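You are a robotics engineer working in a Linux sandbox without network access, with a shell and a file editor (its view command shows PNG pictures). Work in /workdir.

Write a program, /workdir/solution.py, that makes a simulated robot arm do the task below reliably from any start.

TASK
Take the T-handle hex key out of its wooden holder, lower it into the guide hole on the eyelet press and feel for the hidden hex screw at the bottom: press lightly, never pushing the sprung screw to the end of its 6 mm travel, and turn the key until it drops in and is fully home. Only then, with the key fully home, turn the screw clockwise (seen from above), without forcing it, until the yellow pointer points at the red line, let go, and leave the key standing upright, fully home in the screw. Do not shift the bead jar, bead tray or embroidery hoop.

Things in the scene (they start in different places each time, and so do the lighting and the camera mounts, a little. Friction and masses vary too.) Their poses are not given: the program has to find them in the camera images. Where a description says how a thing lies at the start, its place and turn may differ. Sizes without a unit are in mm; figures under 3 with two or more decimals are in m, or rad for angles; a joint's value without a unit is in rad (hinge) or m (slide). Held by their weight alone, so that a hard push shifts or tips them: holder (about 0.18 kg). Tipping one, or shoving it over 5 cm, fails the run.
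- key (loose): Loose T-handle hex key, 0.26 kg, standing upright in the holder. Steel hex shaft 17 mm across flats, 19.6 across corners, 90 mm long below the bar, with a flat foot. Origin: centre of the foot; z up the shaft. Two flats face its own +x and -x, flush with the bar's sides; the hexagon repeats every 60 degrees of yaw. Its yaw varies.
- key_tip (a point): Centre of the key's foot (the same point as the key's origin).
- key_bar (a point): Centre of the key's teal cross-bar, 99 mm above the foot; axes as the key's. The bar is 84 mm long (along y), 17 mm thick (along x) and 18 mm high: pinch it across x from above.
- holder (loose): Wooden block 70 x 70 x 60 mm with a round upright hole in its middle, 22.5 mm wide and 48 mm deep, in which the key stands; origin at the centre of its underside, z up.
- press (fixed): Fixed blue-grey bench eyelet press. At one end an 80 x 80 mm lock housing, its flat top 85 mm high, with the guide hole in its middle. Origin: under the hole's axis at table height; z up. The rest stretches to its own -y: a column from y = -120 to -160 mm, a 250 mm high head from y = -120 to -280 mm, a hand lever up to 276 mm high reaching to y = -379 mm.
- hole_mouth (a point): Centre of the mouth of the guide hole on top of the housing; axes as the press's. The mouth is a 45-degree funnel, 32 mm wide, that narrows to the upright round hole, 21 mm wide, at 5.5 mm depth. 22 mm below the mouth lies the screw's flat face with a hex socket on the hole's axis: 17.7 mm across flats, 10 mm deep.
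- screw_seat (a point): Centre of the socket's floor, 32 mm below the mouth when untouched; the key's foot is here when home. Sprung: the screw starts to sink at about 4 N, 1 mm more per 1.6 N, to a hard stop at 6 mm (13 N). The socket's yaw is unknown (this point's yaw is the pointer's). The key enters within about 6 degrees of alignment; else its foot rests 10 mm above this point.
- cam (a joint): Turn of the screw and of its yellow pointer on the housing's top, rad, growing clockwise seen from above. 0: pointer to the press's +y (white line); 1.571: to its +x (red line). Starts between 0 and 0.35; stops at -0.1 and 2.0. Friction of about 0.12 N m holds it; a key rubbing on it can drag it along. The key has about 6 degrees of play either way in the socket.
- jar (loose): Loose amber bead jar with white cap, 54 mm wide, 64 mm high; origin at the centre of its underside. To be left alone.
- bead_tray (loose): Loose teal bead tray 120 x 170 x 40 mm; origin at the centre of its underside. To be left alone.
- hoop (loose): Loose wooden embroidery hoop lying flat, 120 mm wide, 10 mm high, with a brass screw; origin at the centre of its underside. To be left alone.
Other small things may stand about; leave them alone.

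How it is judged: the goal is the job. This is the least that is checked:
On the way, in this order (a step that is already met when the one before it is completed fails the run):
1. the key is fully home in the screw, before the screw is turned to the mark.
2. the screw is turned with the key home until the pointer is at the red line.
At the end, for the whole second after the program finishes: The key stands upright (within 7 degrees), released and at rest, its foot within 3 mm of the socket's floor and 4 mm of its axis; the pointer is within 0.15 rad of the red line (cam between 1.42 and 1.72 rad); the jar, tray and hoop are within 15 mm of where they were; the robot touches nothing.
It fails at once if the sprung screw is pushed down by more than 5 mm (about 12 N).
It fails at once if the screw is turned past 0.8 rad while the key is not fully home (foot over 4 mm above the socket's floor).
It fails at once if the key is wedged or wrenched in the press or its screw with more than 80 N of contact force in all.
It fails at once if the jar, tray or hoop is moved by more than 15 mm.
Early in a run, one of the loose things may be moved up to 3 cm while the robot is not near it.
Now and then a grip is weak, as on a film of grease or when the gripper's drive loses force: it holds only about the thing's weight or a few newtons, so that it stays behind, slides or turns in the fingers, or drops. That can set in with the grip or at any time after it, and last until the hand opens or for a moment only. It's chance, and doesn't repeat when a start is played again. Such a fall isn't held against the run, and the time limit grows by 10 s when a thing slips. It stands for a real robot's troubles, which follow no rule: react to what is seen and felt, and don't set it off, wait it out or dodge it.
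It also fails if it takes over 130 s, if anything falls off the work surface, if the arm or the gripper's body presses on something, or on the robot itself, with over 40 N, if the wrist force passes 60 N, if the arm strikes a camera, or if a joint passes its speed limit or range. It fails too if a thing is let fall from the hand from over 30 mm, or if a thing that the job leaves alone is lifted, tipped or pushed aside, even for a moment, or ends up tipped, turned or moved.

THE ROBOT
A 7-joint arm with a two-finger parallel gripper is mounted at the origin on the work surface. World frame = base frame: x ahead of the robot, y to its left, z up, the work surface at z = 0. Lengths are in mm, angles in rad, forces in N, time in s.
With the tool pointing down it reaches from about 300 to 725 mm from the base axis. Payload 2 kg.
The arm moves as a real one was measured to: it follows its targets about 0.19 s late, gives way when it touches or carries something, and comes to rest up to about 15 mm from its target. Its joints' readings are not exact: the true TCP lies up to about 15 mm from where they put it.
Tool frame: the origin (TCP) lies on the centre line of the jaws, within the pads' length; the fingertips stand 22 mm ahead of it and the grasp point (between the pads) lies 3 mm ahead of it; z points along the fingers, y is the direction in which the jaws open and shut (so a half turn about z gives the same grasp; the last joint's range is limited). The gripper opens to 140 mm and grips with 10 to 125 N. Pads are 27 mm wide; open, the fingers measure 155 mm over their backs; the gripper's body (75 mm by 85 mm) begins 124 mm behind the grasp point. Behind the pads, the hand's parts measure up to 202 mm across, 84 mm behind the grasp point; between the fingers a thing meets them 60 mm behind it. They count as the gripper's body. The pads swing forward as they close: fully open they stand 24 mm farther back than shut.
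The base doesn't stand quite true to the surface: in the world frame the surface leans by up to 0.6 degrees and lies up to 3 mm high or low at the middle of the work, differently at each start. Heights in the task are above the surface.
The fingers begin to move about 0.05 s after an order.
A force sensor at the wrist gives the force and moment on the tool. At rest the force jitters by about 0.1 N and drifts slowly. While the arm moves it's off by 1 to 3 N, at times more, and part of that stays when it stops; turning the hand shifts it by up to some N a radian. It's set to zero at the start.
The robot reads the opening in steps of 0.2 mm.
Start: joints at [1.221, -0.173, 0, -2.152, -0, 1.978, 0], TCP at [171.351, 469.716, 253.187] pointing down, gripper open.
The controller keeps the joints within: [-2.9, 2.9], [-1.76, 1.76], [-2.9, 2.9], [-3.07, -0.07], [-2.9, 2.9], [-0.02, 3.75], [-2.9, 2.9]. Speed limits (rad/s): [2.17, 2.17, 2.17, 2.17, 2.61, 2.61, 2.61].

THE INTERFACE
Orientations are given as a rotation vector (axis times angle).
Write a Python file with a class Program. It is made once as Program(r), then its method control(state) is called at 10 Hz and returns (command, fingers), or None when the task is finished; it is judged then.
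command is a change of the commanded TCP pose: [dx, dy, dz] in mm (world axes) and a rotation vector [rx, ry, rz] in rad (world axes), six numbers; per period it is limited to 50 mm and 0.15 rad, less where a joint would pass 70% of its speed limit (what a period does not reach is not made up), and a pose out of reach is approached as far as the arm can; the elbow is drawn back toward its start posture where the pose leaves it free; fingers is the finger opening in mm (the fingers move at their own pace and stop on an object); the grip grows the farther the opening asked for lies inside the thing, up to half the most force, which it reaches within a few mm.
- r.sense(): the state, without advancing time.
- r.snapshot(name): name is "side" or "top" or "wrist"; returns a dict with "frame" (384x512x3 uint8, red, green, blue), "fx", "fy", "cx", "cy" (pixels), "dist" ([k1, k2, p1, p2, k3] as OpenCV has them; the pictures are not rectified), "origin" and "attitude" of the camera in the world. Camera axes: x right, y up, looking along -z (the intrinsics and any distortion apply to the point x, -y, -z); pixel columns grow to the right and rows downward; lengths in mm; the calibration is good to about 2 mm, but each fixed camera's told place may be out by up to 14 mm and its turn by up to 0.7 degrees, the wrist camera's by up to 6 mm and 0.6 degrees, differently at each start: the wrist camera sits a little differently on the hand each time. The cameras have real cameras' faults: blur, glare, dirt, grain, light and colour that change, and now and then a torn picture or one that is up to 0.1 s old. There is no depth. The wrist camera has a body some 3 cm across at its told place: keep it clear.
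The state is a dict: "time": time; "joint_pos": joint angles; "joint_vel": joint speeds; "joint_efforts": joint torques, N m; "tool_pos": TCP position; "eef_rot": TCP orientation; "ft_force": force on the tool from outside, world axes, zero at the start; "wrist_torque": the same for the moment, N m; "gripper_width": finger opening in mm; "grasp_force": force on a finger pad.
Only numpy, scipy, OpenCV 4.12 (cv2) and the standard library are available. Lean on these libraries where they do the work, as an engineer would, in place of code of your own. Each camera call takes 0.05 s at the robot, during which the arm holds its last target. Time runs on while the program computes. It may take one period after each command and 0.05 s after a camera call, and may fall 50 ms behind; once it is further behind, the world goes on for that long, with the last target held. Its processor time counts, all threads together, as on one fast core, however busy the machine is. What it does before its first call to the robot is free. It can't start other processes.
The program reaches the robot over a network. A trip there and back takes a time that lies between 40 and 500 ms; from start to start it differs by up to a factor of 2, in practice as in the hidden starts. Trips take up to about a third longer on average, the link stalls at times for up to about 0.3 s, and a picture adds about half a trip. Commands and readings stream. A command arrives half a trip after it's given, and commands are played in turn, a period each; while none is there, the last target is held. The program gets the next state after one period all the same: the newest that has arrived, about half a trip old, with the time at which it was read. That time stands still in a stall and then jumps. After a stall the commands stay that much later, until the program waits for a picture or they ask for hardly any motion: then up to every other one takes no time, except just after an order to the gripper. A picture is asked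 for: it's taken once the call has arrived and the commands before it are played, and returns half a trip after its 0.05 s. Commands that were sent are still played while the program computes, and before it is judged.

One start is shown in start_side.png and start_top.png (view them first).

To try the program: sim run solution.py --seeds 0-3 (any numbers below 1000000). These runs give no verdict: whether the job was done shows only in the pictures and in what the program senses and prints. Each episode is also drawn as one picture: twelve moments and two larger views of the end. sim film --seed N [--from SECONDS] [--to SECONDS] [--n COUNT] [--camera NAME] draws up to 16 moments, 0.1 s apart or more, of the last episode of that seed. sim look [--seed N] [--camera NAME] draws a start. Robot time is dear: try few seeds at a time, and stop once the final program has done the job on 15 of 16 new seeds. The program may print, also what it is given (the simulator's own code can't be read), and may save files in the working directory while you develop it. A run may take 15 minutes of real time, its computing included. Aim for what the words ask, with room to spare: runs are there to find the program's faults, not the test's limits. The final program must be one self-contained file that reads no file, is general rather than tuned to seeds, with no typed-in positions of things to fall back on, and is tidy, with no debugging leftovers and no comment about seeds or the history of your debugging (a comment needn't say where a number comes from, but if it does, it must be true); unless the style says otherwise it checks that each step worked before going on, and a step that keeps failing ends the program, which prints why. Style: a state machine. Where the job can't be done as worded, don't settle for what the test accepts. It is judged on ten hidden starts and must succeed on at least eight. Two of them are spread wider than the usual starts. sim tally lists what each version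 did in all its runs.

View /workdir/start_side.png

View /workdir/start_top.png

```bash
cd /workdir; ls -la; sim --help; sim run --help; sim look --help; sim film --help; nproc; python3 -c "import cv2,scipy,numpy;print(cv2.__version__,scipy.__version__,numpy.__version__)"; pip list 2>/dev/null
```

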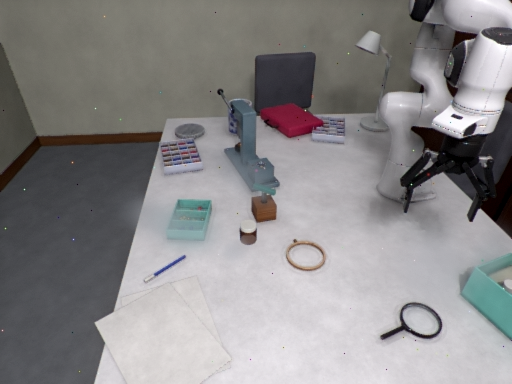

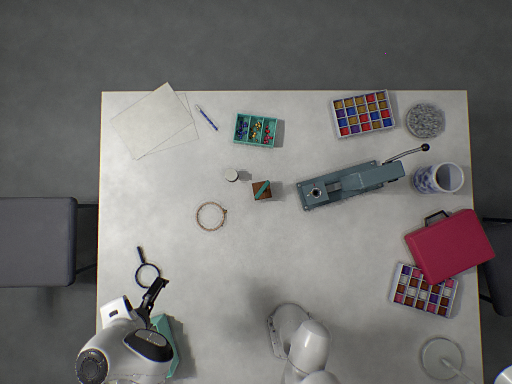

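```text
total 536
drwxr-xr-x  3 agent agent   4096 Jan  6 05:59 .
drwxr-xr-x 23 root  root    4096 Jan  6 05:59 ..
drwxr-xr-x  2 agent agent   4096 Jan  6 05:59 pics
-rw-r--r--  1 agent agent 244964 Jan  1  1970 start_side.png
-rw-r--r--  1 agent agent 289175 Jan  1  1970 start_top.png
usage: sim [-h] {run,look,film,tally} ...

positional arguments:
  {run,look,film,tally}

options:
  -h, --help            show this help message and exit
usage: sim run [-h] [--seeds SEEDS] [--film] program

positional arguments:
  program

options:
  -h, --help     show this help message and exit
  --seeds SEEDS
  --film
usage: sim look [-h] [--seed SEED] [--camera CAMERA]

options:
  -h, --help       show this help message and exit
  --seed SEED
  --camera CAMERA
usage: sim film [-h] [--seed SEED] [--from START] [--to STOP] [--n N]
                [--camera CAMERA]

options:
  -h, --help       show this help message and exit
  --seed SEED
  --from START
  --to STOP
  --n N
  --camera CAMERA
4
4.12.0 1.16.1 2.3.5
```

```bash
cd /workdir; for s in 0 1 2 3 4 5; do for c in top side wrist; do sim look --seed $s --camera $c; done; done; ls pics; sim tally
```

```text
picture: /workdir/pics/look_1.png
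picture: /workdir/pics/look_2.png
picture: /workdir/pics/look_3.png
picture: /workdir/pics/look_4.png
picture: /workdir/pics/look_5.png
picture: /workdir/pics/look_6.png
picture: /workdir/pics/look_7.png
picture: /workdir/pics/look_8.png
picture: /workdir/pics/look_9.png
picture: /workdir/pics/look_10.png
picture: /workdir/pics/look_11.png
picture: /workdir/pics/look_12.png
picture: /workdir/pics/look_13.png
picture: /workdir/pics/look_14.png
picture: /workdir/pics/look_15.png
picture: /workdir/pics/look_16.png
picture: /workdir/pics/look_17.png
picture: /workdir/pics/look_18.png
look_1.png
look_10.png
look_11.png
look_12.png
look_13.png
look_14.png
look_15.png
look_16.png
look_17.png
look_18.png
look_2.png
look_3.png
look_4.png
look_5.png
look_6.png
look_7.png
look_8.png
look_9.png
no runs yet
```

```bash
cd /workdir; python3 -c "
import cv2,numpy as np
im=[cv2.imread(f'pics/look_{i}.png') for i in range(1,19)]
print(im[0].shape)
cv2.imwrite('m1.png',np.vstack([np.hstack(im[i*3:i*3+3]) for i in range(3)]))
cv2.imwrite('m2.png',np.vstack([np.hstack(im[i*3:i*3+3]) for i in range(3,6)]))
"
```

View /workdir/m1.png

View /workdir/m2.png

```text
(384, 512, 3)
```

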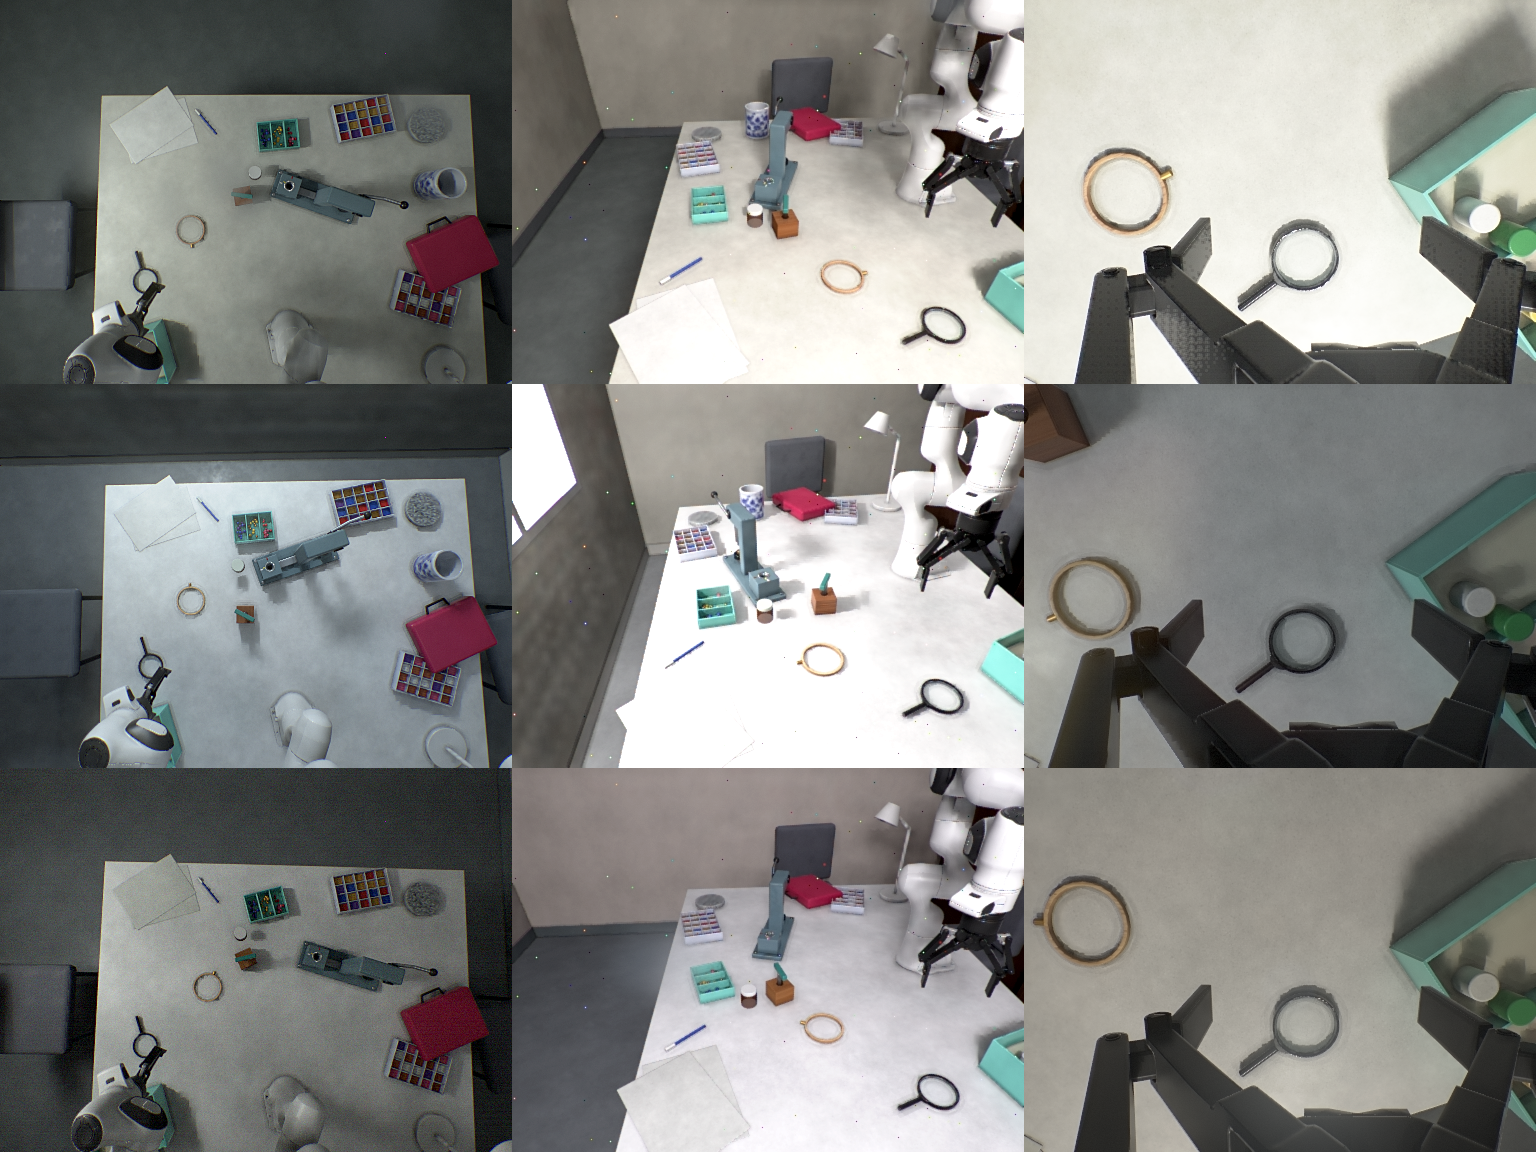

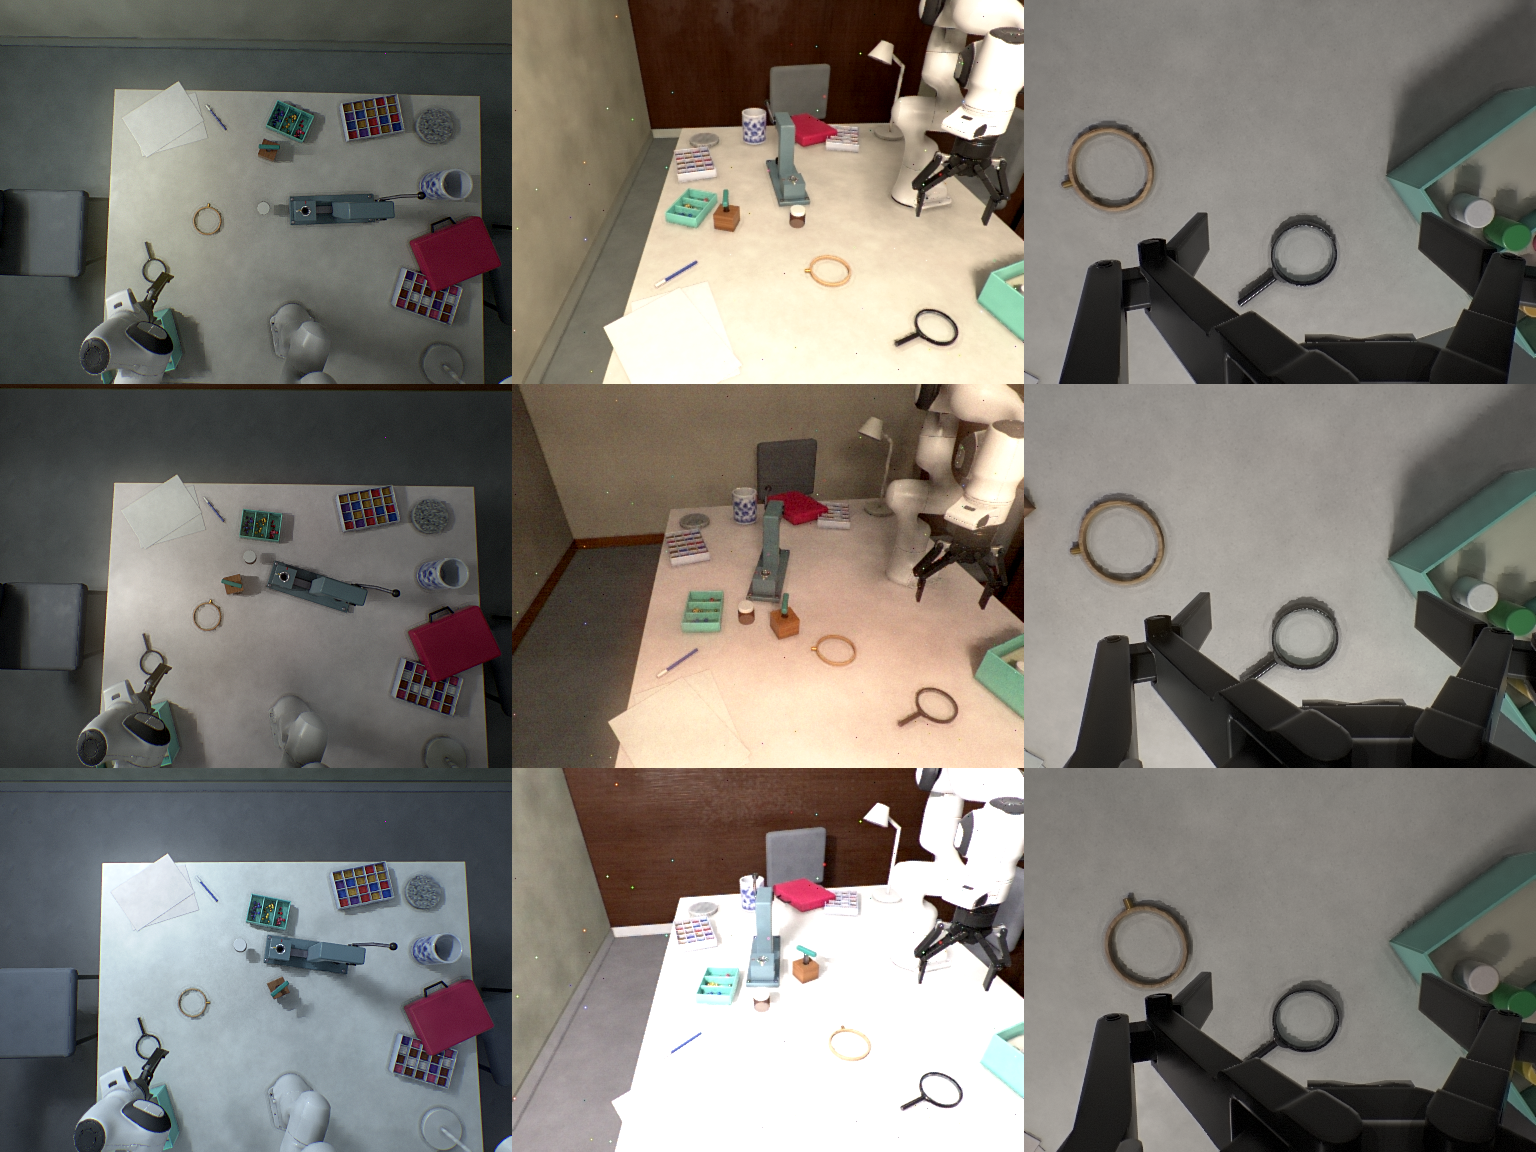

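```bash
cd /workdir; mkdir -p dev data; cat > dev/p0.py <<'E'
import numpy as np, pickle, time
from scipy.spatial.transform import Rotation as R
class Program:
    def __init__(s,r):
        s.r=r
    def control(s,st):
        np.set_printoptions(precision=3,suppress=True)
        d={}
        for n in ['top','side','wrist']:
            d[n]=s.r.snapshot(n)
            print(n,{k:v for k,v in d[n].items() if k!='frame'}, s.r.sense()['time'])
        print(st)
        d['st']=st
        Rt=R.from_rotvec(st['eef_rot'])
        print(Rt.as_matrix())
        print('cam in tool',Rt.inv().apply(np.array(d['wrist']['origin'])-st['tool_pos']))
        print((Rt.inv()*R.from_rotvec(d['wrist']['attitude'])).as_matrix())
        pickle.dump(d,open('/workdir/data/s_%d.pkl'%(time.time_ns()%10**9),'wb'))
        return None
E
time sim run dev/p0.py --seeds 0-1; ls data pics
```

```text
seed 0: ran (3.03 s)
  peaks (forces smoothed over 0.04 s; joint_speed as a share of its limit): {'wrist_N': 0.07, 'joint_speed': 0.0}
  printed:
    top {'fx': 293.384, 'fy': 293.432, 'cx': 256.524, 'cy': 185.292, 'dist': array([-0.033,  0.037, -0.   ,  0.   , -0.013]), 'origin': array([ 499.972,  127.375, 1234.433]), 'attitude': array([ 0.059, -0.053, -1.583])} 0.3917
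    side {'fx': 348.6, 'fy': 347.664, 'cx': 257.3, 'cy': 198.612, 'dist': array([-0.052,  0.054,  0.   ,  0.001, -0.018]), 'origin': array([ 680.451, 1064.077,  740.63 ]), 'attitude': array([0.098, 1.416, 2.723])} 0.9917
    wrist {'fx': 313.088, 'fy': 312.72800000000007, 'cx': 258.084, 'cy': 191.612, 'dist': array([-0.055,  0.06 ,  0.   ,  0.001, -0.02 ]), 'origin': array([167.242, 399.503, 457.065]), 'attitude': array([-0.052, -0.29 ,  2.779])} 1.5167
    {'time': 0.0, 'joint_pos': array([ 1.221, -0.174, -0.001, -2.151, -0.   ,  1.978,  0.   ]), 'joint_vel': array([-0.003, -0.001, -0.002,  0.   ,  0.001,  0.004,  0.001]), 'joint_efforts': array([ -0.003, -25.468,  -0.133,  23.606,   0.648,   2.472,  -0.01 ]), 'tool_pos': array([171.794, 470.063, 254.073]), 'eef_rot': array([-2.574, -1.799, -0.002]), 'ft_force': array([0., 0., 0.]), 'wrist_torque': array([-0.003, -0.002, -0.004]), 'grasp_force': 0.0, 'gripper_width': 140.02100000000002}
    [[ 0.343  0.939  0.001]
     [ 0.939 -0.343  0.002]
     [ 0.002 -0.    -1.   ]]
    cam in tool [ -67.434   19.928 -203.127]
    [[-0.001 -0.979 -0.205]
     [-1.     0.001 -0.   ]
     [ 0.001  0.205 -0.979]]
seed 1: ran (2.54 s)
  peaks (forces smoothed over 0.04 s; joint_speed as a share of its limit): {'wrist_N': 0.07, 'joint_speed': 0.0}
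  printed:
    top {'fx': 293.384, 'fy': 293.432, 'cx': 256.524, 'cy': 185.292, 'dist': array([-0.033,  0.037, -0.   ,  0.   , -0.013]), 'origin': array([ 481.802,  148.204, 1247.815]), 'attitude': array([ 0.061, -0.054, -1.59 ])} 0.3
    side {'fx': 348.6, 'fy': 347.664, 'cx': 257.3, 'cy': 198.612, 'dist': array([-0.052,  0.054,  0.   ,  0.001, -0.018]), 'origin': array([ 685.955, 1082.431,  747.707]), 'attitude': array([0.077, 1.404, 2.682])} 0.675
    wrist {'fx': 313.088, 'fy': 312.72800000000007, 'cx': 258.084, 'cy': 191.612, 'dist': array([-0.055,  0.06 ,  0.   ,  0.001, -0.02 ]), 'origin': array([167.235, 399.507, 457.054]), 'attitude': array([-0.052, -0.29 ,  2.779])} 1.0583
    {'time': 0.0, 'joint_pos': array([ 1.221, -0.174, -0.001, -2.151,  0.   ,  1.979, -0.   ]), 'joint_vel': array([-0.002, -0.   ,  0.002,  0.002,  0.001,  0.002,  0.001]), 'joint_efforts': array([ -0.152, -25.195,  -0.296,  23.685,   0.669,   2.503,  -0.01 ]), 'tool_pos': array([171.798, 470.07 , 254.054]), 'eef_rot': array([-2.574, -1.8  , -0.002]), 'ft_force': array([0., 0., 0.]), 'wrist_torque': array([ 0.004, -0.009,  0.003]), 'grasp_force': 0.0, 'gripper_width': 140.02100000000002}
    [[ 0.343  0.939  0.001]
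     [ 0.939 -0.343  0.002]
     [ 0.002 -0.    -1.   ]]
    cam in tool [ -67.439   19.914 -203.136]
    [[-0.001 -0.979 -0.204]
     [-1.     0.001 -0.   ]
     [ 0.001  0.204 -0.979]]
2 run
data:
s_349644204.pkl
s_759707904.pkl

pics:
look_1.png
look_10.png
look_11.png
look_12.png
look_13.png
look_14.png
look_15.png
look_16.png
look_17.png
look_18.png
look_2.png
look_3.png
look_4.png
look_5.png
look_6.png
look_7.png
look_8.png
look_9.png

real	0m9.362s
user	0m0.045s
sys	0m0.020s
```

```bash
cd /workdir; python3 -c "
import cv2,numpy as np
im=[cv2.imread(f'pics/look_{i}.png') for i in range(1,19,3)]
im=[cv2.resize(i[100:260,200:440],None,fx=3,fy=3,interpolation=cv2.INTER_CUBIC) for i in im]
cv2.imwrite('m1.png',np.vstack([np.hstack(im[i*2:i*2+2]) for i in range(3)]))
"
```

View /workdir/m1.png

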